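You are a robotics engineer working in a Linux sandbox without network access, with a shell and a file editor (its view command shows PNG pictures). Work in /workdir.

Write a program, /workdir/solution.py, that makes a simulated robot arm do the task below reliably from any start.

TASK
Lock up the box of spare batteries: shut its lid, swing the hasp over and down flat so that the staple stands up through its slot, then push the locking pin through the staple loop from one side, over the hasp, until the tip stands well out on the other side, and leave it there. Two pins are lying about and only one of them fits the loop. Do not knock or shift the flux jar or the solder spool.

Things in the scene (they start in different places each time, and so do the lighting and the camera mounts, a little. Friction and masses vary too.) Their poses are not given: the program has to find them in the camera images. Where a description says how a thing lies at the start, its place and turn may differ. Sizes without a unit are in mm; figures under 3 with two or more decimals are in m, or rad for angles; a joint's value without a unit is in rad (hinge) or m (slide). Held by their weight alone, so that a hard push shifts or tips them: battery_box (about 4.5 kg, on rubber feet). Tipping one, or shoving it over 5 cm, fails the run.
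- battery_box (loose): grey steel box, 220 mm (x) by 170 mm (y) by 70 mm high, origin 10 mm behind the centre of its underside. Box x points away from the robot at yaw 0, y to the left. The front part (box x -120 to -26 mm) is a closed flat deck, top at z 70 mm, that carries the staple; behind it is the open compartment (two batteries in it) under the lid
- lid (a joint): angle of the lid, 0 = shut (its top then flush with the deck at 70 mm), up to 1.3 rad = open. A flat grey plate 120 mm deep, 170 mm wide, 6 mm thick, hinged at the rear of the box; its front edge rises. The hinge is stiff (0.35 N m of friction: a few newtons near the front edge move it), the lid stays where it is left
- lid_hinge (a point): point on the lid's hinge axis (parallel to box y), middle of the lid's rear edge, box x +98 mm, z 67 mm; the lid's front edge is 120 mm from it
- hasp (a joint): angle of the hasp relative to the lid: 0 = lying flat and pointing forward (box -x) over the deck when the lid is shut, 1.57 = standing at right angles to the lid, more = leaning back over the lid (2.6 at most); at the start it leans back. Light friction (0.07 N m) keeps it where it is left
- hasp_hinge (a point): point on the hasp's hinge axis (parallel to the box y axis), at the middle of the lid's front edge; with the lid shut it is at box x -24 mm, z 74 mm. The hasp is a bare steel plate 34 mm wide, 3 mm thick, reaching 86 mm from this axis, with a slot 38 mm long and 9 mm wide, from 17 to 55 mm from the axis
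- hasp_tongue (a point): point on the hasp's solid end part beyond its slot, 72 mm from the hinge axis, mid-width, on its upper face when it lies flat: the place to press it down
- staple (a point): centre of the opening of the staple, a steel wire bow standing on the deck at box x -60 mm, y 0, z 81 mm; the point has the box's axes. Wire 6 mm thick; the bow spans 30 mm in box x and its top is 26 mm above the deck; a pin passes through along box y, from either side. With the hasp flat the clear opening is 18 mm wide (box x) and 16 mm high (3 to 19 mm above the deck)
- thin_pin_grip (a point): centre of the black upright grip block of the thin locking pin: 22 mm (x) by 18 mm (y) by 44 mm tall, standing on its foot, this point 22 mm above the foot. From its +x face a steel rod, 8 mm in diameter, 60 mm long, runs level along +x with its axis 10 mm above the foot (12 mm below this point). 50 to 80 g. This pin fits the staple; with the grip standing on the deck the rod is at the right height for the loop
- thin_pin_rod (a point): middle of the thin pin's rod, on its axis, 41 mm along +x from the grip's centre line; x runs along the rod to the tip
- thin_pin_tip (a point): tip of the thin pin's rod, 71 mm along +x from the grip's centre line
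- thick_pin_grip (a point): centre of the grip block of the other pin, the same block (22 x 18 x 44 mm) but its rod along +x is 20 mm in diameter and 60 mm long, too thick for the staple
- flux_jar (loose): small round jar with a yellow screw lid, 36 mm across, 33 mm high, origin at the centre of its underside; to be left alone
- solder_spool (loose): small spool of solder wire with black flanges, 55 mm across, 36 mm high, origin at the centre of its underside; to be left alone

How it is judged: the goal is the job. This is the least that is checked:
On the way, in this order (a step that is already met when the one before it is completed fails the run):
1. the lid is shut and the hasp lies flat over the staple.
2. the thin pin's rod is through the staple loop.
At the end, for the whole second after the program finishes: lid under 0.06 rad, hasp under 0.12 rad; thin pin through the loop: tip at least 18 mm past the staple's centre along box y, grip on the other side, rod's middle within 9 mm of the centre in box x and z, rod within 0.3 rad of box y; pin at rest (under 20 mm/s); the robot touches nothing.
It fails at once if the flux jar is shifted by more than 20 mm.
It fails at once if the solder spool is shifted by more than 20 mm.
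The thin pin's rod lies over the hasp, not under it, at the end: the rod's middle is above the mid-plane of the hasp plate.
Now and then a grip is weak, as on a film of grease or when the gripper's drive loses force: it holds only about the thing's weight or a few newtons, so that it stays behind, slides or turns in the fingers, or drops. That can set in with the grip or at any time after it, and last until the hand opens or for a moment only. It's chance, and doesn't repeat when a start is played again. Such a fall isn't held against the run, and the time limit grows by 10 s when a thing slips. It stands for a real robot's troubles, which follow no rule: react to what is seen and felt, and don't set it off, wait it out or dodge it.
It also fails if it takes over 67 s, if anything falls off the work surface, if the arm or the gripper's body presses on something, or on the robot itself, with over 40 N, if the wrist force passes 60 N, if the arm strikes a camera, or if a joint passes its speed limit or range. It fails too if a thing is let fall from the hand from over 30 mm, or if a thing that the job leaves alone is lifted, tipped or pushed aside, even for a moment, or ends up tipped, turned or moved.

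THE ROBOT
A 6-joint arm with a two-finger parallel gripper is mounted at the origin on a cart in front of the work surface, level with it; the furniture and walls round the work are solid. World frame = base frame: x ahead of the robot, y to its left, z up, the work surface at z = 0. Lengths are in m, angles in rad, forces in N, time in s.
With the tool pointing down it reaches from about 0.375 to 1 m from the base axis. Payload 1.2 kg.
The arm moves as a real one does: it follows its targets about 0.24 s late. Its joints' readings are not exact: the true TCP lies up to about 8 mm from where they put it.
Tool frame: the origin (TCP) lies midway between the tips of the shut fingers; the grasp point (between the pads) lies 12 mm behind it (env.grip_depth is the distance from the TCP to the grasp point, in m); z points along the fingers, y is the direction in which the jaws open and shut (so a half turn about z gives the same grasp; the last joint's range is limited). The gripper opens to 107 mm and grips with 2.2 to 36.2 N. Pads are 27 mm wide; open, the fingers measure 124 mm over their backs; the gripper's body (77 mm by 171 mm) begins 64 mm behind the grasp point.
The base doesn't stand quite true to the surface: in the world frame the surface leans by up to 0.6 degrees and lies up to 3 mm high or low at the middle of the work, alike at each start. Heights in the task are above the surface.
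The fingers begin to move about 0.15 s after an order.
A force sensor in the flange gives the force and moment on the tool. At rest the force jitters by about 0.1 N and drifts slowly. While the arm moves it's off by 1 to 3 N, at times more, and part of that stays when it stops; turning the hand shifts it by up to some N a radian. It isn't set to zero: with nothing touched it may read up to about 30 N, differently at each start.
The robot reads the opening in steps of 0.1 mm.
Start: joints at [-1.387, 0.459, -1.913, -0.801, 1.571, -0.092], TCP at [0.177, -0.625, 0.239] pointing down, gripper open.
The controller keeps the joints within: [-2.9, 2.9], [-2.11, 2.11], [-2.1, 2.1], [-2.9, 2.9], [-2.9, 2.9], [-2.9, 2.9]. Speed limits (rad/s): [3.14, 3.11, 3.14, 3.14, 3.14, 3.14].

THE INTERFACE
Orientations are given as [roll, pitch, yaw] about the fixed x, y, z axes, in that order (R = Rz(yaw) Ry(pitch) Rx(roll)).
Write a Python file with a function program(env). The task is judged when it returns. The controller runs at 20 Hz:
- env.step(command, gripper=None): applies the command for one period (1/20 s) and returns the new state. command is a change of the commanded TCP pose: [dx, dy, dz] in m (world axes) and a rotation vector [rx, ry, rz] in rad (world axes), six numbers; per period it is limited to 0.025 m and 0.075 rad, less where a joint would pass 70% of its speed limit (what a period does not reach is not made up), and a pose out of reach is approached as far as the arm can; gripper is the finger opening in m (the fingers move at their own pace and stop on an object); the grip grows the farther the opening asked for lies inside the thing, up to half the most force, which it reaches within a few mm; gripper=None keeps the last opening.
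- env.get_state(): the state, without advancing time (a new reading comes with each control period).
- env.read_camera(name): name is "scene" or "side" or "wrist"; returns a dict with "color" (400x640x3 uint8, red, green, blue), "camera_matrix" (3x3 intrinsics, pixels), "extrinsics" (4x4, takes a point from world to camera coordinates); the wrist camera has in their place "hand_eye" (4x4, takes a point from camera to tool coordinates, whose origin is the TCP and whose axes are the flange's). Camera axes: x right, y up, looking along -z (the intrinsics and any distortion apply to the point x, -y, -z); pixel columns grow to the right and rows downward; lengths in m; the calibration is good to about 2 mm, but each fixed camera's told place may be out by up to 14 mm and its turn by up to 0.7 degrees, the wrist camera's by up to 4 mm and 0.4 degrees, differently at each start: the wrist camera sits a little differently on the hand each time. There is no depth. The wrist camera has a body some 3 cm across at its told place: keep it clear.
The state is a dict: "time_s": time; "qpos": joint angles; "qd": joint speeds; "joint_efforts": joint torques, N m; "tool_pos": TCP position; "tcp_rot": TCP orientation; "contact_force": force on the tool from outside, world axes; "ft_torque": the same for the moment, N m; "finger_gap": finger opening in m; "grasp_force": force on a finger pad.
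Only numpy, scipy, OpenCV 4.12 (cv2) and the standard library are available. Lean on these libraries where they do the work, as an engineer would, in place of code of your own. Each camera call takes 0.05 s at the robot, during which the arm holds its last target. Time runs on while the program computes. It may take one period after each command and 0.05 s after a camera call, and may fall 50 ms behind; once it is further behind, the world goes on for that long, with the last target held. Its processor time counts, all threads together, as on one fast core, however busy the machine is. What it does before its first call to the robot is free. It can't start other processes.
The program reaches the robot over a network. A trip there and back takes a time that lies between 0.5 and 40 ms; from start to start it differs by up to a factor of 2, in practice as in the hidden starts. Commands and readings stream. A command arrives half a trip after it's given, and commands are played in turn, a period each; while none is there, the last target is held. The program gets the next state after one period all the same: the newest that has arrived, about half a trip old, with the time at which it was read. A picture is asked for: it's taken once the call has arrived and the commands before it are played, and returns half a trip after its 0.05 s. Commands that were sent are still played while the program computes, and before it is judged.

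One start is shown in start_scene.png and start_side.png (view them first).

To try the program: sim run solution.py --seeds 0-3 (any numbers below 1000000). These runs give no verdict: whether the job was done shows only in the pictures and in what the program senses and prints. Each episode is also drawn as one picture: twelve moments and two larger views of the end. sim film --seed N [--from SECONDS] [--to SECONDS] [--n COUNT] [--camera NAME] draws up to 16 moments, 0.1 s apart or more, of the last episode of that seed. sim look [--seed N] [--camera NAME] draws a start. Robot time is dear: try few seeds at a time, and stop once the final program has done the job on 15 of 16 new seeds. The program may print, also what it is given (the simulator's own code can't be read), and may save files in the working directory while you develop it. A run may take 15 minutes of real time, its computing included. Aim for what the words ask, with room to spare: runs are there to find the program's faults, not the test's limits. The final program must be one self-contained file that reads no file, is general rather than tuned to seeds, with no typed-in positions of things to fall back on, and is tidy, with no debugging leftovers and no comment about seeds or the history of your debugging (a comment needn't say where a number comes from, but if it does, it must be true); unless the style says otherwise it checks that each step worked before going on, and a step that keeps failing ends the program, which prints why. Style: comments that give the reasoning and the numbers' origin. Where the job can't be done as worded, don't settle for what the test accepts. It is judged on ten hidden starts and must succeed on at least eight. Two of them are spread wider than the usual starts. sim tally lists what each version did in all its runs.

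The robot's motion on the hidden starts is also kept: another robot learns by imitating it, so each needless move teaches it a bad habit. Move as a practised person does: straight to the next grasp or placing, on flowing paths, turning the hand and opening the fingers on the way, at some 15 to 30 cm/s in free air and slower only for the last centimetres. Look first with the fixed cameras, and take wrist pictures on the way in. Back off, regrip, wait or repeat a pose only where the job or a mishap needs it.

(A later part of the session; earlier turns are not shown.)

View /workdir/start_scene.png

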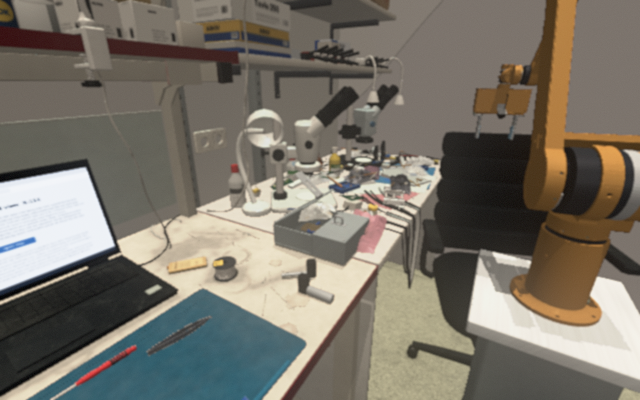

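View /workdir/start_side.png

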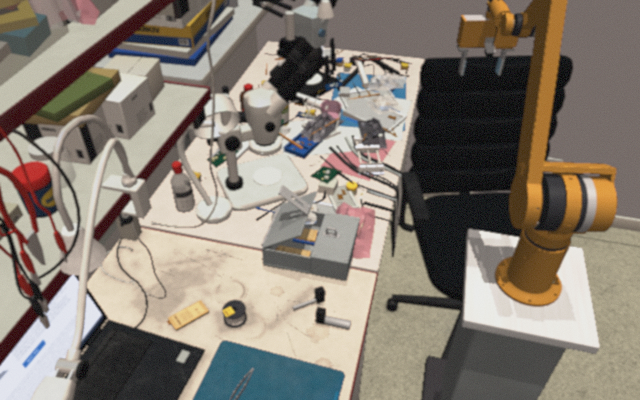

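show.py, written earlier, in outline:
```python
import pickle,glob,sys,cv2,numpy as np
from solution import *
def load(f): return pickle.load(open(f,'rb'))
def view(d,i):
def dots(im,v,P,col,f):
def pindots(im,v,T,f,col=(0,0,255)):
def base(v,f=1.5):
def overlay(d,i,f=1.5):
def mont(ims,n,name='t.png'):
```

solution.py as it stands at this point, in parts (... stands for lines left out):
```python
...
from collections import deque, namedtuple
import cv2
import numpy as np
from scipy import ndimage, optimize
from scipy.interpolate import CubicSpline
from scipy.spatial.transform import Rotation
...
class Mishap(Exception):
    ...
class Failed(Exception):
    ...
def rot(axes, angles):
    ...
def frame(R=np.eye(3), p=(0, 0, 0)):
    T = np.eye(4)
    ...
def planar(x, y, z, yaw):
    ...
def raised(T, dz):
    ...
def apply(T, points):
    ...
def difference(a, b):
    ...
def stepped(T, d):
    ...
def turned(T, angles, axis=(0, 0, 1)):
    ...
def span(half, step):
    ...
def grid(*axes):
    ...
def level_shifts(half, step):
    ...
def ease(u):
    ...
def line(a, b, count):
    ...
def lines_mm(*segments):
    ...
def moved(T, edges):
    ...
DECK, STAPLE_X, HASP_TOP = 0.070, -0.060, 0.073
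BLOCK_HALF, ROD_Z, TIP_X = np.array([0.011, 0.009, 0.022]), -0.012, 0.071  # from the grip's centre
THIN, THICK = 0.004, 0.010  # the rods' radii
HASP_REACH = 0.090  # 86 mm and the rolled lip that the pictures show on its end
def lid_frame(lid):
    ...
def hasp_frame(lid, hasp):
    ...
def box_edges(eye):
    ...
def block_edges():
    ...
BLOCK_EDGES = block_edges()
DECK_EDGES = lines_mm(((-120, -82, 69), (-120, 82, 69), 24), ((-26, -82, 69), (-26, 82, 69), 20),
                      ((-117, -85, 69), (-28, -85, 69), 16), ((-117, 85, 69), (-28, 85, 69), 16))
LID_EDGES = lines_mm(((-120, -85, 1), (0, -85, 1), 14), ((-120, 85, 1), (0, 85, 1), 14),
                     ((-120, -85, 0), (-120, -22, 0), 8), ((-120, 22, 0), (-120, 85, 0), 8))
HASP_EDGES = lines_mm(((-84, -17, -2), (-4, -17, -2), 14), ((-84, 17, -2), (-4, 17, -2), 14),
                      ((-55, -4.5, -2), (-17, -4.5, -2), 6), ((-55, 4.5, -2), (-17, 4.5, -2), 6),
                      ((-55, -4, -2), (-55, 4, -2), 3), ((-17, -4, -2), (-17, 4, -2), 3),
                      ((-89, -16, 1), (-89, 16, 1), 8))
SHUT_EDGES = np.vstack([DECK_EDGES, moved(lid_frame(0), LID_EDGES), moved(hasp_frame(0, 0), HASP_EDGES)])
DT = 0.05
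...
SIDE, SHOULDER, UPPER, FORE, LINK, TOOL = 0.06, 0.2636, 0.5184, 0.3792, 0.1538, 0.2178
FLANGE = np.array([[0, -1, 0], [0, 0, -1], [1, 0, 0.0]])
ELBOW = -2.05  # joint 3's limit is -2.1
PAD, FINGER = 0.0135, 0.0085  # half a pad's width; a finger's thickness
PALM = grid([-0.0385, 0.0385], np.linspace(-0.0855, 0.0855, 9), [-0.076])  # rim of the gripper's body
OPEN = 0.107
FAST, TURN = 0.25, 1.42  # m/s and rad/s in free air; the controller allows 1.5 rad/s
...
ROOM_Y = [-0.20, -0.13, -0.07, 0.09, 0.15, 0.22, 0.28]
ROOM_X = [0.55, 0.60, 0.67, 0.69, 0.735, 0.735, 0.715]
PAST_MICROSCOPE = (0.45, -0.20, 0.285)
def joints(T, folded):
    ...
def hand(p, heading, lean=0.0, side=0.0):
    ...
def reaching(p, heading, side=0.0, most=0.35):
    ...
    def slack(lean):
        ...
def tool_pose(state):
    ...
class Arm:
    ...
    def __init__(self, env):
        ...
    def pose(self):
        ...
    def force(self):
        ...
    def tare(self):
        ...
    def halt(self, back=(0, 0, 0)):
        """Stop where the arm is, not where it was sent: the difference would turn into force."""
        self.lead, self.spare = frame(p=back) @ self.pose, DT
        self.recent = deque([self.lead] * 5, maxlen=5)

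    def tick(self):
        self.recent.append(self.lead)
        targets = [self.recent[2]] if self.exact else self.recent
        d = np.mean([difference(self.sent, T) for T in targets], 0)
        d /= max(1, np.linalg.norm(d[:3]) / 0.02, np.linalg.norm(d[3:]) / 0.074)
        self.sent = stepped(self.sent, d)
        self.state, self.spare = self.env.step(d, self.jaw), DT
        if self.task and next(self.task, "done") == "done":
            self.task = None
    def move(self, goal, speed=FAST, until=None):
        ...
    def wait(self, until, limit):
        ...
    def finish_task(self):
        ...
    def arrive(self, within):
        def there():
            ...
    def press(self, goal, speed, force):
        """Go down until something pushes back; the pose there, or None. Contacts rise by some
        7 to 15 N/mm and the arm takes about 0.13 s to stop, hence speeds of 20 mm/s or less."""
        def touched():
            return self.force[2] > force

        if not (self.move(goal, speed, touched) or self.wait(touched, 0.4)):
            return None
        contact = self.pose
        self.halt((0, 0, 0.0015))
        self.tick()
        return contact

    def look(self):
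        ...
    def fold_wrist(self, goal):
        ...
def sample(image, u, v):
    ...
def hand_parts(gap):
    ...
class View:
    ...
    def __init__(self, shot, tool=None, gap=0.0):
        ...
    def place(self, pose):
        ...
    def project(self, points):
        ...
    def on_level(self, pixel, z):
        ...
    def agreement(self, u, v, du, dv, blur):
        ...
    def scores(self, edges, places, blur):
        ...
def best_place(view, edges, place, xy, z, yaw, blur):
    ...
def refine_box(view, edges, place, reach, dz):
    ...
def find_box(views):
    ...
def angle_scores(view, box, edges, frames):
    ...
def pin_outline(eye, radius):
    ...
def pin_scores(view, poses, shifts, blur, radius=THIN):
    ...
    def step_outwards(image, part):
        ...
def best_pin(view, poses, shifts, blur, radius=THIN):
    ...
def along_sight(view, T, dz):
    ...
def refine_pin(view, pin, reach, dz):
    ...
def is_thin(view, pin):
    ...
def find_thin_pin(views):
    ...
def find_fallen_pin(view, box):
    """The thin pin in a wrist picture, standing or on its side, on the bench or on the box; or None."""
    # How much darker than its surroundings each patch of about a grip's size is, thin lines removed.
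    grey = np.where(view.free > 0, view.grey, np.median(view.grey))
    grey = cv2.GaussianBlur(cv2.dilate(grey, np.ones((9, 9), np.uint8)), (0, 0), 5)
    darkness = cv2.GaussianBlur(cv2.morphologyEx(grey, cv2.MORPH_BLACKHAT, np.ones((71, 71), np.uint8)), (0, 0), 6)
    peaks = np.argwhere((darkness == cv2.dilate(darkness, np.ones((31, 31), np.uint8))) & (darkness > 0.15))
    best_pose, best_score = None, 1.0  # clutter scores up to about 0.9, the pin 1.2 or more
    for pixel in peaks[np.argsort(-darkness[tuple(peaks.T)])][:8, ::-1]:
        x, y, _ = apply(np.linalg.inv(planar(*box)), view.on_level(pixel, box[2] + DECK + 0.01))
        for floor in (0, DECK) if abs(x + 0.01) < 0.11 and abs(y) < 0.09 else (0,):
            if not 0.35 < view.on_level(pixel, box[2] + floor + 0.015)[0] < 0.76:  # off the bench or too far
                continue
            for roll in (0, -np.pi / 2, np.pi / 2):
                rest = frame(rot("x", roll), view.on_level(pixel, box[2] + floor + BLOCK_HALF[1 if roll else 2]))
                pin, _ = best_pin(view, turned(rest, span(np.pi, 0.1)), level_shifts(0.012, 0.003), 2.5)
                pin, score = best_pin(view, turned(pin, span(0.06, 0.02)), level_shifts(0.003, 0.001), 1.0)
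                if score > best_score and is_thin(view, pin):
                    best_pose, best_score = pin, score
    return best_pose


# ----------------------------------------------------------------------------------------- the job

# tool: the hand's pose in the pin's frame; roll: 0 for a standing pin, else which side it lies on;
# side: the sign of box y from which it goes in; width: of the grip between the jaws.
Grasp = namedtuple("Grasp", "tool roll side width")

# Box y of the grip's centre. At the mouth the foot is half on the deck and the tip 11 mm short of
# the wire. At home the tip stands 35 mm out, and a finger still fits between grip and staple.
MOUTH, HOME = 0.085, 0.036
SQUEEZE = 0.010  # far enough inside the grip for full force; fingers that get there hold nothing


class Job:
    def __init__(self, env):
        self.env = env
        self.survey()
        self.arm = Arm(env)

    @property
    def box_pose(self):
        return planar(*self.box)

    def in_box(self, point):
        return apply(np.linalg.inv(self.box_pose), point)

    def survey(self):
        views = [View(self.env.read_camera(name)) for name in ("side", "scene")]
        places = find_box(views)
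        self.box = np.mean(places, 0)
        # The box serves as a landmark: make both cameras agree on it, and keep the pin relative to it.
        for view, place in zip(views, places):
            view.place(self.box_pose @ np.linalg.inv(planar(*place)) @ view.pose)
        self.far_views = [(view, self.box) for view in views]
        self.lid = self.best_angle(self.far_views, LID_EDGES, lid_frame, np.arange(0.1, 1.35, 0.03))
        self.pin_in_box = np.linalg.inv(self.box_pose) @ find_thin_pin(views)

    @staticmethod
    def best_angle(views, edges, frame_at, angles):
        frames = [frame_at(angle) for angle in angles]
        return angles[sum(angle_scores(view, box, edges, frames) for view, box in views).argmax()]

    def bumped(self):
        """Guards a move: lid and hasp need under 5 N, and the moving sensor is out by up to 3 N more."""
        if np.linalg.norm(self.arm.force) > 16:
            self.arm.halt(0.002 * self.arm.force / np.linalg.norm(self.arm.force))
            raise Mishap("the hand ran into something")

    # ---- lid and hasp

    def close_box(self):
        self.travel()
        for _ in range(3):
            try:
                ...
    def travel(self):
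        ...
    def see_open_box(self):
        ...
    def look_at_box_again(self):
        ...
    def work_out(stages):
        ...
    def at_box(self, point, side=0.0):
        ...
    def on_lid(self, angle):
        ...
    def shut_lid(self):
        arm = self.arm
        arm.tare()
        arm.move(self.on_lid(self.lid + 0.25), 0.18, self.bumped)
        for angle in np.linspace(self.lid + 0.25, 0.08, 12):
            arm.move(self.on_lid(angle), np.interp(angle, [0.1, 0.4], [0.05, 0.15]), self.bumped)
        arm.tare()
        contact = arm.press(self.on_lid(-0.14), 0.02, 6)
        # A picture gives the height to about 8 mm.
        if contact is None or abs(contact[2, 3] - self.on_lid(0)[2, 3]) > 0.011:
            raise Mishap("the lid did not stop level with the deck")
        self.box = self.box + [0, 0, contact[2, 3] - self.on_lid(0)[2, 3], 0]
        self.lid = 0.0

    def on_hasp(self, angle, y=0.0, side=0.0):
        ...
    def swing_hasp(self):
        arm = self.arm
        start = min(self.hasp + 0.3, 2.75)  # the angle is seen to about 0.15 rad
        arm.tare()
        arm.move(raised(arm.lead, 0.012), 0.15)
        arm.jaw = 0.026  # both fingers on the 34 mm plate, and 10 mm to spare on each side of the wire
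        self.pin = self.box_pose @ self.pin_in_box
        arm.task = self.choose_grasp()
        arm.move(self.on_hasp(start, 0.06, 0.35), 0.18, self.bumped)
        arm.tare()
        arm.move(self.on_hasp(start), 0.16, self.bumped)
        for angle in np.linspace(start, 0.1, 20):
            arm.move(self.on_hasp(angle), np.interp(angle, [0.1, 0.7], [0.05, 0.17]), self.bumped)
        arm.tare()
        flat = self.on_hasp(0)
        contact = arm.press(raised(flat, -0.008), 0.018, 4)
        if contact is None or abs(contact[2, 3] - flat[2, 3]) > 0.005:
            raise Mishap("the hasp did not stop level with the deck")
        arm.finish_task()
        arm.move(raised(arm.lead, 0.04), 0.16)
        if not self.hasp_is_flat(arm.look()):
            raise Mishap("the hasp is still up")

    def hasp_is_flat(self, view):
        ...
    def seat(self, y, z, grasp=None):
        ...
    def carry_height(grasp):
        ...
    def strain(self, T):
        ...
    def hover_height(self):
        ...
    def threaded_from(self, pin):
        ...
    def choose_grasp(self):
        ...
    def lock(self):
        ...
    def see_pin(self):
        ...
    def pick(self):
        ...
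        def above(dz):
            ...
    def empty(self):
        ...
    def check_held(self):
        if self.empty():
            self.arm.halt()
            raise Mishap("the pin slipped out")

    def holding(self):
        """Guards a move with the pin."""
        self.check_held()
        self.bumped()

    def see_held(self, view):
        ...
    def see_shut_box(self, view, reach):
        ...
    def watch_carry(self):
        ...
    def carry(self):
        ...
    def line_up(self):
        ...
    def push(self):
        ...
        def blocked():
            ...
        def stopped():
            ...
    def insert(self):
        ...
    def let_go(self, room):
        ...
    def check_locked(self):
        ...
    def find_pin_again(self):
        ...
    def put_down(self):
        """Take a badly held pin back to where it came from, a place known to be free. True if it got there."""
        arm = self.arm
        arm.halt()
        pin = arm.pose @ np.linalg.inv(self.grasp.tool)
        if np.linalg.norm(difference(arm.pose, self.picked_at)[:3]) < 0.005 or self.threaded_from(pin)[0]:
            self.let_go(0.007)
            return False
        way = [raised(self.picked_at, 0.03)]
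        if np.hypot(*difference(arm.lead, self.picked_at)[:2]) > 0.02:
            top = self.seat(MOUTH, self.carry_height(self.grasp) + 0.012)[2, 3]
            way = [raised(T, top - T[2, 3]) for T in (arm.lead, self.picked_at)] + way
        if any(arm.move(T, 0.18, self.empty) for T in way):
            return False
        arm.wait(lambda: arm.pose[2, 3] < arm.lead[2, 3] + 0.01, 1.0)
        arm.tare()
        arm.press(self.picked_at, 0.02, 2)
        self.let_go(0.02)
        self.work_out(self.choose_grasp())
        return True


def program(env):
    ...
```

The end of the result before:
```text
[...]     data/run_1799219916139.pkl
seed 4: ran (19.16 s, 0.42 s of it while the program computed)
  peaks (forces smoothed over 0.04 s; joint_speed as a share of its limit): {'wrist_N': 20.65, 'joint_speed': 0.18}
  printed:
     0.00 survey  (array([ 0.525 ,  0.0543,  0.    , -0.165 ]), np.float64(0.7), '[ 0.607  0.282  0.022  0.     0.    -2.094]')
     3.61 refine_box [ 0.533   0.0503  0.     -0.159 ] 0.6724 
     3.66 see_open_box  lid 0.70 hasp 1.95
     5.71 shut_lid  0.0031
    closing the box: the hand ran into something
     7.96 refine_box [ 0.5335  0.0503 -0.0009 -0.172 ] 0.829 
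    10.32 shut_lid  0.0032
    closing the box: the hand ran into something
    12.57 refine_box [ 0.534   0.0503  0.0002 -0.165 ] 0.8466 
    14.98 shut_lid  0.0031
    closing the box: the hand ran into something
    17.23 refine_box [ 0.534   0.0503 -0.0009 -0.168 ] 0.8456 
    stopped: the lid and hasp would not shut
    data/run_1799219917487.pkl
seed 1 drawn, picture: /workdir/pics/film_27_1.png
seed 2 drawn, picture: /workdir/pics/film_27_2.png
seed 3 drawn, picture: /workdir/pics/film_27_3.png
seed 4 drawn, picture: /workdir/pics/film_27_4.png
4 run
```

```bash
cd /workdir; cat > ed.py <<'E'
class Ed:
    def __init__(s,f='solution.py'): s.f=f;s.s=open(f).read()
    def rep(s,a,b):
        assert s.s.count(a)==1,(s.s.count(a),a)
        s.s=s.s.replace(a,b)
    def between(s,a,b,new):
        assert s.s.count(a)==1,(s.s.count(a),a)
        i=s.s.index(a);j=s.s.index(b,i);s.s=s.s[:i]+new+s.s[j:]
    def save(s): open(s.f,'w').write(s.s)
E
python3 - <<'E'
from ed import Ed
e=Ed()
e.rep("""        def touched():
            return self.force[2] > force
""","""        before = self.force[2]

        def touched():
            return self.force[2] - before > force
""")
e.rep("""        self.recent = deque([self.lead] * 5, maxlen=5)
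""","""        self.recent = deque([self.lead] * 5, maxlen=5)
        self.halted_at = self.state["time_s"]

    def bumped(self):
        \"\"\"Guards a move. Lid and hasp need under 5 N, and moving or turning puts the sensor out by some
        more. After a halt the force of that contact takes up to 0.5 s to go.\"\"\"
        size = np.linalg.norm(self.force)
        if size > 16 and self.state["time_s"] > self.halted_at + 0.5:
            self.halt(0.003 * self.force / size)
            raise Mishap("the hand ran into something")
""")
e.between("    def bumped(self):\n        \"\"\"Guards a move: lid","    # ---- lid and hasp","")
e.s=e.s.replace("self.bumped)","arm.bumped)").replace("        self.bumped()","        self.arm.bumped()")
e.rep("""        arm.tare()
        contact = arm.press(self.on_lid(-0.14), 0.02, 6)""","""        contact = arm.press(self.on_lid(-0.14), 0.02, 5)""")
e.rep("""        arm.tare()
        arm.move(raised(arm.lead, 0.012), 0.15)""","""        arm.move(raised(arm.lead, 0.012), 0.15)""")
e.rep("""        arm.tare()
        arm.move(self.on_hasp(start), 0.16""","""        arm.move(self.on_hasp(start), 0.16""")
e.rep("""        arm.tare()
        flat =""","""        flat =""")
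e.rep("""        arm.tare()
        arm.press(self.picked_at""","""        arm.press(self.picked_at""")
e.rep("""                    best_pose, best_score = pin, score
""","""                    best_pose, best_score = pin, score
        if best_score > 1.45:
            break
""")
e.save()
E
grep -n "tare()" solution.py; cat solution.py wrap.py > dev.py; sim run dev.py --seeds 1-2 | grep -v "^ *File\|^ *~"
```

```text
224:        self.tare()
697:        arm.tare()
858:        arm.tare()
926:        arm.tare()
938:        arm.tare()
seed 1: ran (24.37 s, 0.58 s of it while the program computed)
  peaks (forces smoothed over 0.04 s; joint_speed as a share of its limit): {'wrist_N': 22.57, 'joint_speed': 0.49}
  printed:
     0.00 survey  (array([0.5333, 0.1285, 0.    , 0.17  ]), np.float64(0.58), '[ 0.546  0.313  0.022  0.     0.    -2.88 ]')
     3.87 refine_box [0.5422 0.129  0.005  0.177 ] 0.7614 
     3.92 see_open_box  lid 0.58 hasp 1.95
     6.12 shut_lid  0.0038
     6.42 choose_grasp  ('[-0.     0.001  0.003  3.142  0.1   -1.571]', 1)
     8.77 swing_hasp  
    12.18 refine_pin [ 0.552  0.31   0.024  0.     0.    -2.843] 1.7089 
    12.18 see_pin  
    13.38 pick  (0.022052, 18.020512461662292)
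    placing the pin: the pin slipped out
    14.94 find_fallen_pin [ 0.549  0.311  0.026  0.     0.    -2.84 ] 
    14.94 choose_grasp  ('[-0.    -0.     0.003  3.142  0.    -1.571]', 1)
    15.37 refine_pin [ 0.549  0.31   0.023  0.     0.    -2.84 ] 1.6994 
    15.37 see_pin  
    16.87 pick  (0.022052, 18.00899237394333)
    17.48 see_held  ('[-0.003 -0.001  0.003  3.142  0.    -1.571]', 1)
    18.90 refine_box [0.5442 0.123  0.0028 0.161 ] 0.5075 
    19.00 see_held  ('[-0.003 -0.001  0.003  3.142  0.    -1.571]', 1)
    20.37 refine_box [0.5438 0.124  0.0038 0.165 ] 0.4855 
    20.42 see_held  ('[-0.002  0.     0.001  3.142  0.    -1.571]', 1)
    20.42 line_up  
    22.07 push 1.0 
    23.02 refine_box [0.5448 0.124  0.0018 0.168 ] 0.5721 
    23.02 refine_pin [ 0.478  0.15   0.093  0.     0.    -1.406] 1.2463 
    locked: the tip stands 34 mm past the staple
    23.02 check_locked  
    data/run_1799220031146.pkl
seed 2: ran (20.37 s, 0.33 s of it while the program computed)
  peaks (forces smoothed over 0.04 s; joint_speed as a share of its limit): {'wrist_N': 19.08, 'joint_speed': 0.54}
  printed:
     0.00 survey  (array([ 0.5272,  0.0033,  0.    , -0.175 ]), np.float64(0.64), '[ 0.532  0.226  0.022  0.     0.    -2.88 ]')
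     3.30 refine_box [ 0.5337 -0.0292  0.004  -0.172 ] 0.8104 
     3.35 see_open_box  lid 0.66 hasp 2.10
     5.55 shut_lid  0.0022
     5.85 choose_grasp  ('[-0.    -0.     0.003  3.142  0.    -1.571]', 1)
     8.25 swing_hasp  
    11.83 refine_pin [ 0.541  0.202  0.022  0.     0.    -2.867] 1.6855 
    11.83 see_pin  
    13.03 pick  (0.021903, 18.096848130226135)
    13.65 see_held  ('[ 0.001  0.001  0.003  3.142  0.    -1.571]', 1)
    14.87 refine_box [ 0.5367 -0.0242  0.0012 -0.168 ] 0.4294 
    14.97 see_held  ('[ 0.001  0.001  0.003  3.142  0.    -1.571]', 1)
    16.23 refine_box [ 0.5367 -0.0267 -0.0008 -0.188 ] 0.439 
    16.28 see_held  ('[ 0.002  0.001  0.001  3.142  0.    -1.571]', 1)
    16.28 line_up  
    17.98 push 1.0 
    18.93 refine_box [ 0.5377 -0.0257 -0.0008 -0.178 ] 0.5955 
    18.93 refine_pin [ 0.485  0.019  0.09   0.     0.    -1.749] 1.2718 
    locked: the tip stands 36 mm past the staple
    18.93 check_locked  
    data/run_1799220018132.pkl
seed 1 drawn, picture: /workdir/pics/film_29_1.png
seed 2 drawn, picture: /workdir/pics/film_29_2.png
2 run
```

View /workdir/pics/film_29_1.png

```bash
cd /workdir; cat > prof.py <<'E'
from show import *
def prof(d,name='t2.png'):
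    L=d['log'];t=np.array([s['time_s'] for _,_,s in L]);P=np.array([s['tool_pos'] for _,_,s in L]);F=np.array([s['contact_force'] for _,_,s in L]);R=Rotation.from_euler('xyz',[s['tcp_rot'] for _,_,s in L])
    v=np.r_[0,np.linalg.norm(np.diff(P,axis=0),axis=1)/np.diff(t)];w=np.r_[0,(R[1:]*R[:-1].inv()).magnitude()/np.diff(t)]
    im=np.full((640,1700,3),255,'u1');X=t/t[-1]*1690
    for k in range(int(t[-1])+1): x=int(k/t[-1]*1690);cv2.line(im,(x,0),(x,640),(220,220,220));cv2.putText(im,str(k),(x,12),0,.4,(0,0,0))
    pl=lambda y,c:cv2.polylines(im,[np.c_[X,y].astype('i4')],False,c,1,cv2.LINE_AA)
    for a in(0,.1,.2,.3):cv2.line(im,(0,int(320-a*1000)),(1700,int(320-a*1000)),(200,200,200))
    pl(320-v*1000,(255,0,0));pl(320-w*100,(0,160,0));pl(320-P[:,2]*1000,(0,0,0))
    for i,c in enumerate([(0,0,255),(0,160,0),(255,0,0)]):pl(540-(F[:,i]-F[0,i])*8,c)
    pl(540-8*np.array([s['grasp_force'] for _,_,s in L]),(0,160,255));cv2.imwrite(name,im);print('path',(v[1:]*np.diff(t)).sum(),'rot',(w[1:]*np.diff(t)).sum())
if __name__=='__main__': prof(load(sys.argv[1]))
E
python3 prof.py data/run_1799220018132.pkl; python3 -c "
from show import *
trace(load('data/run_1799220031146.pkl'),13.1,14.9)"
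```

View /workdir/t2.png

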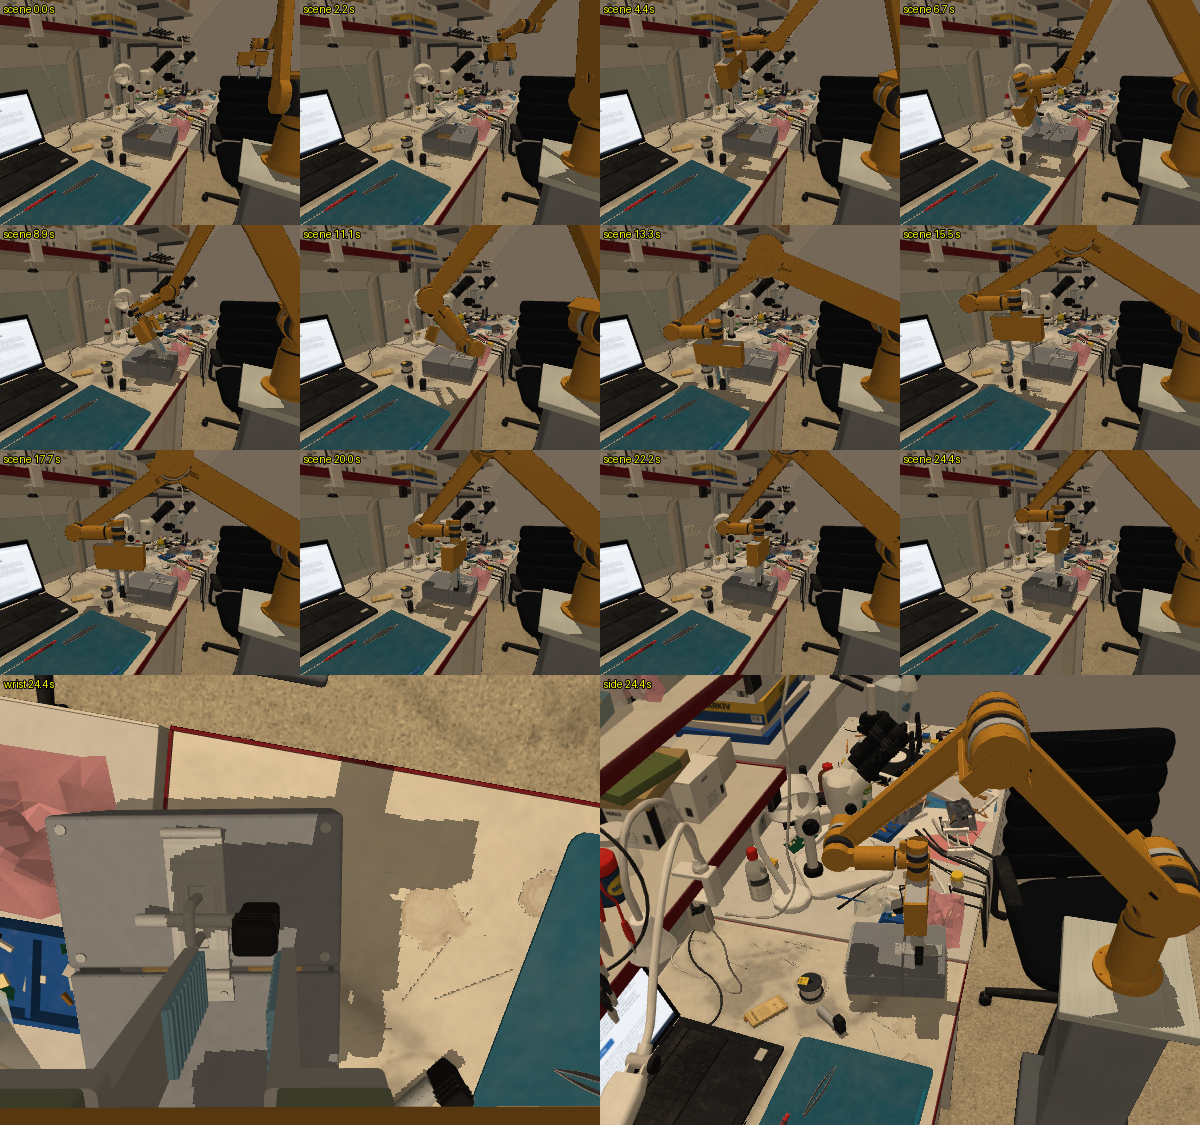

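```text
path 1.9634559462543177 rot 8.159651007074816
13.13 [552.2 308.9  26.8] [552.2 308.6  29.2] [-6.3 -2.1 -5.8] 44.0 0.0
13.18 [552.2 308.9  26.8] [552.2 308.6  28.6] [-6.5 -1.9 -6.3] 44.0 0.0
13.23 [552.2 308.9  26.8] [552.3 308.6  28.3] [-6.5 -2.  -6. ] 40.5 0.0
13.28 [552.2 308.9  26.8] [552.3 308.7  28. ] [-6.2 -1.6 -6. ] 32.5 0.0
13.33 [552.2 308.9  26.8] [552.4 308.7  27.9] [-5.1 -1.2 -6. ] 22.9 0.0
13.38 [552.2 308.9  26.8] [552.3 308.7  27.8] [-6.1 -1.3 -3.4] 22.1 18.0
13.43 [552.2 308.9  28.6] [552.3 308.7  27.8] [-6.1 -1.5 -3.7] 22.1 18.0
13.48 [552.2 308.9  32.2] [552.3 308.7  27.8] [-6.2 -1.9 -3.9] 22.1 18.0
13.53 [552.2 308.9  37.6] [552.3 308.7  27.8] [-4.7 -1.8 -6. ] 21.9 18.1
13.58 [552.2 308.9  44.8] [552.3 308.6  27.9] [-6.5 -2.  -6.8] 22.1 3.5
13.63 [552.2 308.9  53.8] [552.  308.5  29.2] [-6.2 -2.3 -7.5] 22.1 2.3
13.68 [552.2 308.9  62.8] [551.8 308.4  32.3] [-5.8 -1.8 -7.8] 22.1 2.2
13.73 [552.2 308.9  71.8] [551.7 308.4  37.1] [-6.3 -1.5 -7.8] 22.1 2.2
13.78 [552.2 308.9  80.8] [551.8 308.4  43.6] [-6.6 -2.3 -7.7] 21.9 2.2
13.89 [552.2 308.9  89.8] [552.1 308.5  60.4] [-6.6 -2.6 -7. ] 11.9 0.0
13.94 [552.1 308.6  69.8] [552.4 308.7  67.5] [-6.2 -1.8 -6.8] 10.7 0.0
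13.99 [552.1 308.5  65.8] [552.7 308.8  73.4] [-5.3 -2.3 -5.4] 10.3 0.0
14.04 [552.1 308.5  71.2] [553.1 309.   76.1] [-6.  -2.  -5.3] 10.1 0.0
14.09 [552.1 308.5  78.4] [553.1 308.9  75.7] [-6.3 -1.8 -5.9] 10.0 0.0
14.14 [552.1 308.5  87.4] [552.9 308.7  74.4] [-6.5 -1.8 -6.5] 10.0 0.0
14.19 [552.1 308.5  96.4] [552.6 308.5  74. ] [-5.8 -1.8 -6.7] 10.0 0.0
14.24 [552.1 308.5 105.4] [552.  308.2  75.4] [-6.1 -1.5 -6.9] 10.0 0.0
14.29 [552.1 308.5 112.9] [551.4 307.9  79.1] [-6.8 -1.3 -7. ] 10.0 0.0
14.34 [552.1 308.5 118.6] [551.4 307.8  85. ] [-6.9 -2.1 -6.8] 10.0 0.0
14.39 [552.1 308.5 122.5] [551.7 308.   92.4] [-6.5 -2.3 -6.6] 10.0 0.0
14.44 [552.1 308.5 124.7] [552.1 308.2 100. ] [-6.9 -1.5 -7.7] 13.4 0.0
14.49 [552.1 308.5 125. ] [552.4 308.3 107. ] [-6.3 -1.2 -6.3] 21.5 0.0
14.54 [552.1 308.5 125. ] [552.6 308.4 112.9] [-6.  -1.1 -6.2] 31.1 0.0
14.59 [552.1 308.5 125. ] [552.6 308.5 117.2] [-6.  -1.2 -6.5] 41.3 0.0
14.64 [552.1 308.5 125. ] [552.6 308.4 120. ] [-6.4 -1.4 -5.8] 51.7 0.0
14.69 [552.1 308.5 125. ] [552.5 308.4 121.7] [-6.1 -2.  -6.7] 62.1 0.0
14.74 [552.1 308.5 125. ] [552.3 308.3 122.7] [-6.2 -2.2 -6.1] 72.6 0.0
14.79 [552.1 308.5 125. ] [552.2 308.3 123.3] [-6.  -2.2 -6.6] 83.1 0.0
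14.84 [552.1 308.5 125. ] [552.1 308.2 123.6] [-6.1 -1.7 -6.4] 93.6 0.0
14.89 [552.1 308.5 125. ] [552.1 308.2 123.9] [-6.1 -1.6 -7.1] 101.9 0.0
```

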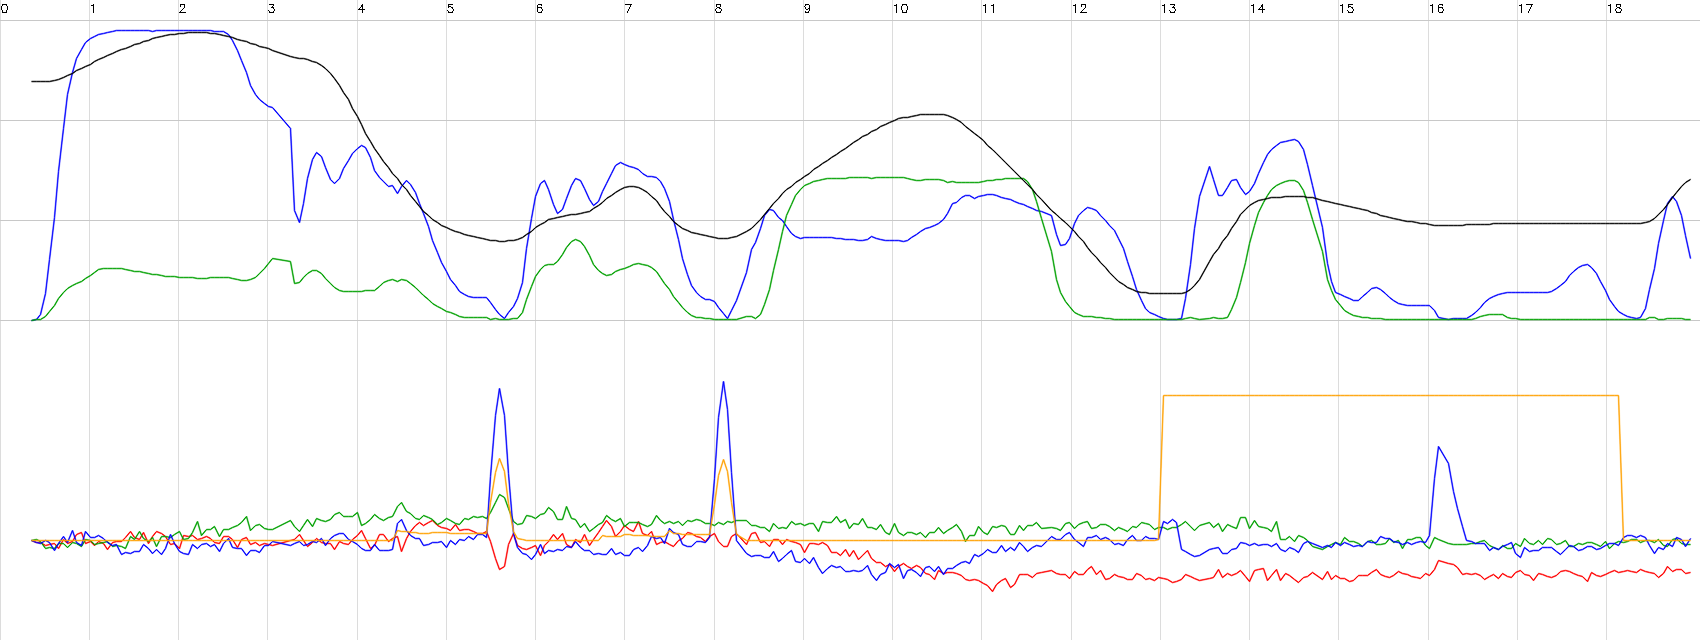

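```bash
cd /workdir; python3 - <<'E'
from ed import Ed
e=Ed()
e.rep("""        if self.empty():
            self.arm.halt()
""","""        if self.empty():
""")
e.rep("""        arm.halt()
        pin = arm.pose @""","""        pin = arm.pose @""")
e.save()
E
cat solution.py wrap.py > dev.py; sim run dev.py --seeds 3-12 > out.txt; grep -v "see_pin\|line_up\|check_locked\|swing_hasp\|drawn" out.txt | cut -c1-150
```

```text
seed 3: ran (21.6 s, 0.58 s of it while the program computed)
  peaks (forces smoothed over 0.04 s; joint_speed as a share of its limit): {'wrist_N': 20.1, 'joint_speed': 0.42}
  printed:
     0.00 survey  (array([0.5655, 0.04  , 0.    , 0.04  ]), np.float64(0.49), '[ 0.598  0.298  0.022  0.     0.    -2.793]')
     3.59 refine_box [0.57   0.0395 0.005  0.033 ] 0.7545 
     3.64 see_open_box  lid 0.49 hasp 1.95
     5.84 shut_lid  0.0035
     6.14 choose_grasp  ('[-0.004 -0.     0.004  3.142  0.5    0.   ]', -1)
    11.98 refine_pin [ 0.605  0.299  0.024  0.     0.    -2.83 ] 1.4074 
    13.23 pick  (0.01788, 18.07538866996765)
    13.84 see_held  ('[-0.005 -0.     0.004  3.142  0.5    0.   ]', -1)
    15.96 refine_box [0.569  0.04   0.0015 0.02  ] 0.3593 
    16.06 see_held  ('[-0.005 -0.     0.005  3.142  0.5    0.   ]', -1)
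    17.62 refine_box [0.5685 0.04   0.0015 0.02  ] 0.3357 
    17.68 see_held  ('[-0.01   0.001  0.001  3.142  0.5    0.   ]', -1)
    19.23 push 1.0 
    20.18 refine_box [0.5685 0.04   0.0015 0.017 ] 0.401 
    20.18 refine_pin [0.51  0.    0.094 0.    0.    1.581] 1.1772 
    locked: the tip stands 32 mm past the staple
    data/run_1799220128273.pkl
seed 4: ran (20.07 s, 0.69 s of it while the program computed)
  peaks (forces smoothed over 0.04 s; joint_speed as a share of its limit): {'wrist_N': 19.66, 'joint_speed': 0.46}
  printed:
     0.00 survey  (array([ 0.525 ,  0.0543,  0.    , -0.165 ]), np.float64(0.7), '[ 0.607  0.282  0.022  0.     0.    -2.094]')
     3.76 refine_box [ 0.533   0.0503  0.     -0.159 ] 0.6714 
     3.81 see_open_box  lid 0.70 hasp 1.95
     5.86 shut_lid  0.0031
     6.16 choose_grasp  ('[-0.     0.004  0.004  3.142  0.4   -1.571]', 1)
    11.78 refine_pin [ 0.617  0.28   0.02   0.     0.    -2.145] 1.7435 
    13.03 pick  (0.021903, 18.077523708343506)
    13.72 see_held  ('[-0.001  0.004  0.004  3.142  0.4   -1.571]', 1)
    14.93 refine_box [ 0.533   0.0518 -0.0019 -0.182 ] 0.5583 
    15.03 see_held  ('[-0.001  0.004  0.004  3.142  0.4   -1.571]', 1)
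    16.05 refine_box [ 0.532   0.0518 -0.0009 -0.179 ] 0.4223 
    16.10 see_held  ('[-0.001  0.004  0.009  3.142  0.4   -1.571]', 1)
    17.75 push 1.0 
    18.70 refine_box [ 0.5335  0.0528 -0.0009 -0.173 ] 0.6261 
    18.70 refine_pin [ 0.477  0.101  0.093  0.     0.    -1.733] 1.2184 
    locked: the tip stands 34 mm past the staple
    data/run_1799220125685.pkl
seed 5: ran (54.01 s, 1.02 s of it while the program computed)
  peaks (forces smoothed over 0.04 s; joint_speed as a share of its limit): {'wrist_N': 20.61, 'joint_speed': 0.4}
  printed:
     0.00 survey  (array([ 0.5333,  0.0018,  0.    , -0.09  ]), np.float64(0.52), '[ 0.495  0.18   0.022  0.     0.    -0.175]')
     3.50 refine_box [ 0.5348 -0.0042 -0.003  -0.093 ] 0.6834 
     3.55 see_open_box  lid 0.52 hasp 1.90
     5.45 shut_lid  0.0021
     5.75 choose_grasp  ('[-0.    -0.     0.003  3.142  0.    -1.571]', 1)
    11.98 refine_pin [ 0.494  0.176  0.021  0.     0.    -0.111] 1.4925 
    13.23 pick  (0.021903, 18.070856630802155)
    13.84 see_held  ('[ 0.002  0.001  0.003  3.142  0.    -1.571]', 1)
    15.30 refine_box [ 0.5302 -0.0012 -0.0039 -0.089 ] 0.5698 
    15.40 see_held  ('[ 0.002  0.001  0.003  3.142  0.    -1.571]', 1)
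    16.47 refine_box [ 0.5292 -0.0012  0.0001 -0.115 ] 0.4871 
    16.52 see_held  ('[-0.003 -0.008  0.018  3.142  0.06  -1.571]', 1)
    17.27 push 0.0 
    placing the pin: the rod met the staple
    18.78 refine_box [ 0.5298 -0.0012  0.0001 -0.111 ] 0.4776 
    18.83 see_held  ('[-0.004 -0.012  0.023  3.142  0.06  -1.571]', 1)
    20.83 push 1.0 
    21.78 refine_box [ 0.5312 -0.0022 -0.0019 -0.117 ] 0.5607 
    21.78 refine_pin [ 0.457  0.046  0.093  0.     0.    -1.843] 1.0544 
    placing the pin: the pin does not stand well through the loop
    22.59 find_fallen_pin [ 0.457  0.045  0.09   0.     0.    -1.7  ] 
    22.59 choose_grasp  ('[-0.    -0.     0.003  3.142  0.    -1.571]', 1)
    23.11 refine_pin [ 0.456  0.046  0.091  0.     0.    -1.7  ] 1.4689 
    24.31 pick  (0.021903, 18.100345730781555)
    24.98 see_held  ('[-0.003 -0.009  0.02   3.142  0.06  -1.571]', 1)
    25.14 refine_box [ 0.5307 -0.0017 -0.0039 -0.101 ] 0.4723 
    25.24 see_held  ('[-0.002 -0.008  0.021  3.142  0.06  -1.571]', 1)
    27.05 refine_box [ 0.5297  0.0003  0.0001 -0.095 ] 0.4901 
    27.10 see_held  ('[-0.002 -0.01   0.023  3.142  0.06  -1.571]', 1)
    29.05 push 1.0 
    30.00 refine_box [ 0.5317 -0.0017 -0.0019 -0.111 ] 0.5549 
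    30.00 refine_pin [ 0.456  0.044  0.093  0.     0.    -1.837] 1.0068 
    placing the pin: the pin does not stand well through the loop
    30.66 find_fallen_pin [ 0.456  0.044  0.09   0.     0.    -1.7  ] 
    30.66 choose_grasp  ('[-0.    -0.     0.003  3.142  0.    -1.571]', 1)
    31.01 refine_pin [ 0.456  0.044  0.089  0.     0.    -1.7  ] 1.5818 
    32.21 pick  (0.021903, 18.10031622648239)
    32.88 see_held  ('[-0.002 -0.006  0.017  3.142  0.03  -1.571]', 1)
    33.03 refine_box [ 0.5302 -0.0027 -0.0039 -0.105 ] 0.4853 
    33.13 see_held  ('[-0.002 -0.006  0.017  3.142  0.03  -1.571]', 1)
    34.84 refine_box [ 0.5297 -0.0022 -0.0019 -0.112 ] 0.4825 
    34.89 see_held  ('[-0.002 -0.008  0.019  3.142  0.06  -1.571]', 1)
    36.04 push 0.0 
    placing the pin: the rod met the staple
    37.51 refine_box [ 0.5297 -0.0022 -0.0019 -0.112 ] 0.4889 
    37.56 see_held  ('[-0.002 -0.009  0.02   3.142  0.06  -1.571]', 1)
    38.81 push 0.0 
    placing the pin: the rod met the staple
    40.33 refine_box [ 0.5297 -0.0022 -0.0019 -0.118 ] 0.4826 
    40.38 see_held  ('[-0.002 -0.008  0.019  3.142  0.06  -1.571]', 1)
    placing the pin: the rod does not find the loop
    43.83 choose_grasp  ('[-0.    -0.     0.003  3.142  0.    -1.571]', 1)
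    44.04 refine_pin [ 0.455  0.045  0.091  0.     0.    -1.7  ] 1.3177 
    45.24 pick  (0.021903, 18.099381923675537)
    45.90 see_held  ('[-0.003 -0.01   0.022  3.142  0.06  -1.571]', 1)
    46.06 refine_box [ 0.5307 -0.0017 -0.0019 -0.101 ] 0.4722 
    46.16 see_held  ('[-0.003 -0.011  0.022  3.142  0.06  -1.571]', 1)
    48.08 refine_box [ 0.5297  0.0008  0.0011 -0.097 ] 0.5036 
    48.12 see_held  ('[-0.002 -0.008  0.019  3.142  0.03  -1.571]', 1)
    49.17 push 0.0 
    placing the pin: the rod met the staple
    49.94 refine_box [ 0.5302 -0.0022 -0.0019 -0.114 ] 0.4927 
    49.99 see_held  ('[-0.002 -0.008  0.021  3.142  0.03  -1.571]', 1)
    51.64 push 1.0 
    52.59 refine_box [ 0.5312 -0.0012 -0.0009 -0.11  ] 0.5292 
    52.59 refine_pin [ 0.471  0.039  0.087  0.     0.    -1.541] 1.0203 
    locked: the tip stands 37 mm past the staple
    data/run_1799220217090.pkl
seed 6: ran (7.82 s, 0.54 s of it while the program computed)
  peaks (forces smoothed over 0.04 s; joint_speed as a share of its limit): {'wrist_N': 19.2, 'joint_speed': 0.18}
  printed:
     0.00 survey  (array([ 0.5348,  0.0798,  0.    , -0.025 ]), np.float64(0.85), '[0.682 0.173 0.022 0.    0.    1.484]')
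     3.82 refine_box [ 0.5323  0.0748  0.005  -0.065 ] 0.6906 
     3.87 see_open_box  lid 0.85 hasp 2.10
     6.22 shut_lid  0.0032
    stopped: the pin lies where the hand can't take it safely
    data/run_1799220107194.pkl
seed 7: ran (20.51 s, 0.29 s of it while the program computed)
  peaks (forces smoothed over 0.04 s; joint_speed as a share of its limit): {'wrist_N': 21.17, 'joint_speed': 0.42}
  printed:
     0.00 survey  (array([ 0.5558,  0.0588,  0.    , -0.09  ]), np.float64(0.58), '[ 0.482  0.27   0.022  0.     0.    -1.92 ]')
     3.42 refine_box [ 0.5693  0.0433  0.003  -0.11  ] 0.8084 
     3.48 see_open_box  lid 0.58 hasp 2.20
     5.62 shut_lid  0.0038
     5.92 choose_grasp  ('[-0.    -0.     0.003  3.142  0.    -1.571]', 1)
    12.11 refine_pin [ 0.496  0.261  0.022  0.     0.    -1.923] 1.6314 
    13.36 pick  (0.021903, 18.08357208967209)
    13.97 see_held  ('[-0.001  0.     0.003  3.142  0.    -1.571]', 1)
    14.89 refine_box [ 0.5698  0.0423  0.0028 -0.116 ] 0.4881 
    14.99 see_held  ('[-0.001  0.     0.003  3.142  0.    -1.571]', 1)
    16.35 refine_box [ 0.5692  0.0413  0.0018 -0.119 ] 0.4492 
    16.40 see_held  ('[-0.001  0.002  0.     3.142  0.    -1.571]', 1)
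    18.10 push 1.0 
    19.05 refine_box [ 0.5708  0.0413  0.0008 -0.122 ] 0.5661 
    19.05 refine_pin [ 0.515  0.084  0.091  0.     0.    -1.7  ] 1.2628 
    locked: the tip stands 35 mm past the staple
    data/run_1799220167024.pkl
seed 8: ran (29.02 s, 0.41 s of it while the program computed)
  peaks (forces smoothed over 0.04 s; joint_speed as a share of its limit): {'wrist_N': 23.14, 'joint_speed': 0.41}
  printed:
     0.00 survey  (array([0.5873, 0.067 , 0.    , 0.12  ]), np.float64(0.82), '[0.548 0.235 0.022 0.    0.    0.436]')
     3.59 refine_box [0.5918 0.0815 0.004  0.123 ] 0.7809 
     3.64 see_open_box  lid 0.82 hasp 1.90
     6.04 shut_lid  0.0045
     6.34 choose_grasp  ('[-0.    -0.     0.003  3.142  0.    -1.571]', 1)
    closing the box: the hasp is still up
    10.56 refine_box [0.5903 0.081  0.0035 0.107 ] 0.8574 
    13.12 shut_lid  0.0041
    13.42 choose_grasp  ('[-0.    -0.     0.003  3.142  0.    -1.571]', 1)
    19.95 refine_pin [0.548 0.257 0.021 0.    0.    0.386] 1.515 
    21.25 pick  (0.021903, 18.004604279994965)
    21.86 see_held  ('[-0.002 -0.     0.003  3.142  0.    -1.571]', 1)
    23.52 refine_box [0.5903 0.08   0.0011 0.093 ] 0.5288 
    23.62 see_held  ('[-0.002 -0.     0.003  3.142  0.    -1.571]', 1)
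    24.99 refine_box [0.5898 0.0815 0.0041 0.099 ] 0.4653 
    25.04 see_held  ('[-0.001  0.001  0.001  3.142  0.    -1.571]', 1)
    26.64 push 1.0 
    27.59 refine_box [0.5918 0.0805 0.0011 0.096 ] 0.535 
    27.59 refine_pin [ 0.526  0.112  0.094  0.     0.    -1.482] 1.3382 
    locked: the tip stands 33 mm past the staple
    data/run_1799220207569.pkl
seed 9: ran (28.72 s, 0.47 s of it while the program computed)
  peaks (forces smoothed over 0.04 s; joint_speed as a share of its limit): {'wrist_N': 22.57, 'joint_speed': 0.41}
  printed:
     0.00 survey  (array([0.6105, 0.073 , 0.    , 0.145 ]), np.float64(0.73), '[ 0.539  0.334  0.022  0.     0.    -0.436]')
     3.62 refine_box [0.6265 0.0475 0.004  0.115 ] 0.7603 
     3.67 see_open_box  lid 0.73 hasp 2.25
     6.12 shut_lid  0.0046
     6.42 choose_grasp  ('[-0.     0.003  0.003  3.142  0.3   -1.571]', 1)
    closing the box: the hasp is still up
    10.98 refine_box [ 0.623   0.0475 -0.0004  0.108 ] 0.7938 
    13.47 shut_lid  0.005
    13.77 choose_grasp  ('[-0.     0.002  0.003  3.142  0.2   -1.571]', 1)
    20.10 refine_pin [ 0.549  0.323  0.025  0.     0.    -0.443] 1.641 
    21.35 pick  (0.021903, 18.09565633535385)
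    21.96 see_held  ('[ 0.002  0.003  0.003  3.142  0.2   -1.571]', 1)
    23.27 refine_box [0.6215 0.052  0.004  0.112 ] 0.5419 
    23.37 see_held  ('[ 0.002  0.003  0.003  3.142  0.2   -1.571]', 1)
    24.63 refine_box [0.621 0.052 0.005 0.109] 0.4365 
    24.68 see_held  ('[ 0.002  0.004  0.002  3.142  0.2   -1.571]', 1)
    26.33 push 1.0 
    27.28 refine_box [0.622 0.051 0.003 0.102] 0.6396 
    27.28 refine_pin [ 0.558  0.082  0.096  0.     0.    -1.482] 1.227 
    locked: the tip stands 34 mm past the staple
    data/run_1799220213328.pkl
seed 10: ran (20.39 s, 0.42 s of it while the program computed)
  peaks (forces smoothed over 0.04 s; joint_speed as a share of its limit): {'wrist_N': 19.86, 'joint_speed': 0.45}
  printed:
     0.00 survey  (array([ 0.5152,  0.0183,  0.    , -0.145 ]), np.float64(0.6699999999999999), '[0.63  0.246 0.022 0.    0.    1.134]')
     3.46 refine_box [ 0.5232  0.0063  0.     -0.148 ] 0.6911 
     3.51 see_open_box  lid 0.67 hasp 1.80
     5.56 shut_lid  0.0024
     5.86 choose_grasp  ('[ 0.    -0.005  0.005  3.142  0.6    1.571]', -1)
    11.14 refine_pin [0.637 0.234 0.026 0.    0.    1.104] 1.6428 
    12.34 pick  (0.022052, 17.965446710586548)
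    12.95 see_held  ('[ 0.002 -0.006  0.005  3.142  0.6    1.571]', -1)
    14.97 refine_box [ 0.5307  0.0003  0.0014 -0.138 ] 0.5745 
    15.07 see_held  ('[ 0.002 -0.006  0.005  3.142  0.6    1.571]', -1)
    16.38 refine_box [ 0.5297  0.0008  0.0024 -0.131 ] 0.45 
    16.43 see_held  ('[ 0.001 -0.005  0.006  3.142  0.6    1.571]', -1)
    18.07 push 1.0 
    19.02 refine_box [ 0.5307  0.0003  0.0024 -0.145 ] 0.5272 
    19.02 refine_pin [ 0.466 -0.029  0.094  0.    -0.     1.43 ] 1.3923 
    locked: the tip stands 33 mm past the staple
    data/run_1799220215402.pkl
seed 11: ran (7.36 s, 0.36 s of it while the program computed)
  peaks (forces smoothed over 0.04 s; joint_speed as a share of its limit): {'wrist_N': 20.44, 'joint_speed': 0.22}
  printed:
     0.00 survey  (array([ 0.609 ,  0.0333,  0.    , -0.19  ]), np.float64(0.52), '[0.587 0.217 0.022 0.    0.    2.967]')
     3.60 refine_box [ 0.607   0.0338  0.     -0.2   ] 0.7427 
     3.65 see_open_box  lid 0.52 hasp 2.20
     5.75 shut_lid  0.0037
    stopped: the pin lies where the hand can't take it safely
    data/run_1799220225938.pkl
seed 12: ran (37.02 s, 0.28 s of it while the program computed)
  peaks (forces smoothed over 0.04 s; joint_speed as a share of its limit): {'wrist_N': 22.29, 'joint_speed': 0.44}
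  printed:
     0.00 survey  (array([ 0.5235,  0.1293,  0.    , -0.11  ]), np.float64(0.61), '[ 0.597  0.319  0.022  0.     0.    -1.134]')
     3.64 refine_box [ 0.5315  0.1258  0.006  -0.137 ] 0.5269 
     3.69 see_open_box  lid 0.61 hasp 1.85
     5.94 shut_lid  0.0041
     6.24 choose_grasp  ('[-0.     0.004  0.004  3.142  0.5   -1.571]', 1)
    12.12 refine_pin [ 0.604  0.318  0.025  0.     0.    -1.181] 1.6901 
    13.42 pick  (0.022647999999999998, 17.29051711999091)
    14.03 see_held  ('[ 0.001  0.002  0.003  3.142  0.5   -1.571]', 1)
    15.10 refine_box [ 0.5245  0.1268  0.0041 -0.147 ] 0.553 
    placing the pin: the pin has turned in the fingers
    19.50 choose_grasp  ('[-0.     0.004  0.004  3.142  0.4   -1.571]', 1)
    19.78 refine_pin [ 0.604  0.315  0.027  0.     0.    -1.191] 1.686 
    21.53 pick  (0.022498999999999998, 17.71535685181334)
    placing the pin: the pin has turned in the fingers
    25.35 choose_grasp  ('[-0.     0.004  0.004  3.142  0.4   -1.571]', 1)
    25.57 refine_pin [ 0.604  0.311  0.027  0.     0.    -1.241] 1.6126 
    27.32 pick  (0.022498999999999998, 17.731792201029748)
    27.93 see_held  ('[ 0.001  0.002  0.003  3.142  0.4   -1.571]', 1)
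    28.98 refine_box [ 0.5265  0.1283  0.0051 -0.14  ] 0.6249 
    29.08 see_held  ('[ 0.002  0.006  0.024  3.142  0.04  -1.571]', 1)
    30.89 refine_box [ 0.528   0.1243  0.0021 -0.153 ] 0.5653 
    30.94 see_held  ('[ 0.001  0.002  0.016  3.142  0.04  -1.571]', 1)
    31.64 push 0.0 
    placing the pin: the rod met the staple
    33.05 refine_box [ 0.5275  0.1253  0.0031 -0.143 ] 0.5197 
    33.10 see_held  ('[ 0.001  0.004  0.009  3.142  0.04  -1.571]', 1)
    34.65 push 1.0 
    35.60 refine_box [ 0.5285  0.1253  0.0021 -0.146 ] 0.6244 
    35.60 refine_pin [ 0.463  0.168  0.094  0.     0.    -1.543] 1.3156 
    locked: the tip stands 37 mm past the staple
    data/run_1799220301582.pkl
10 run
```

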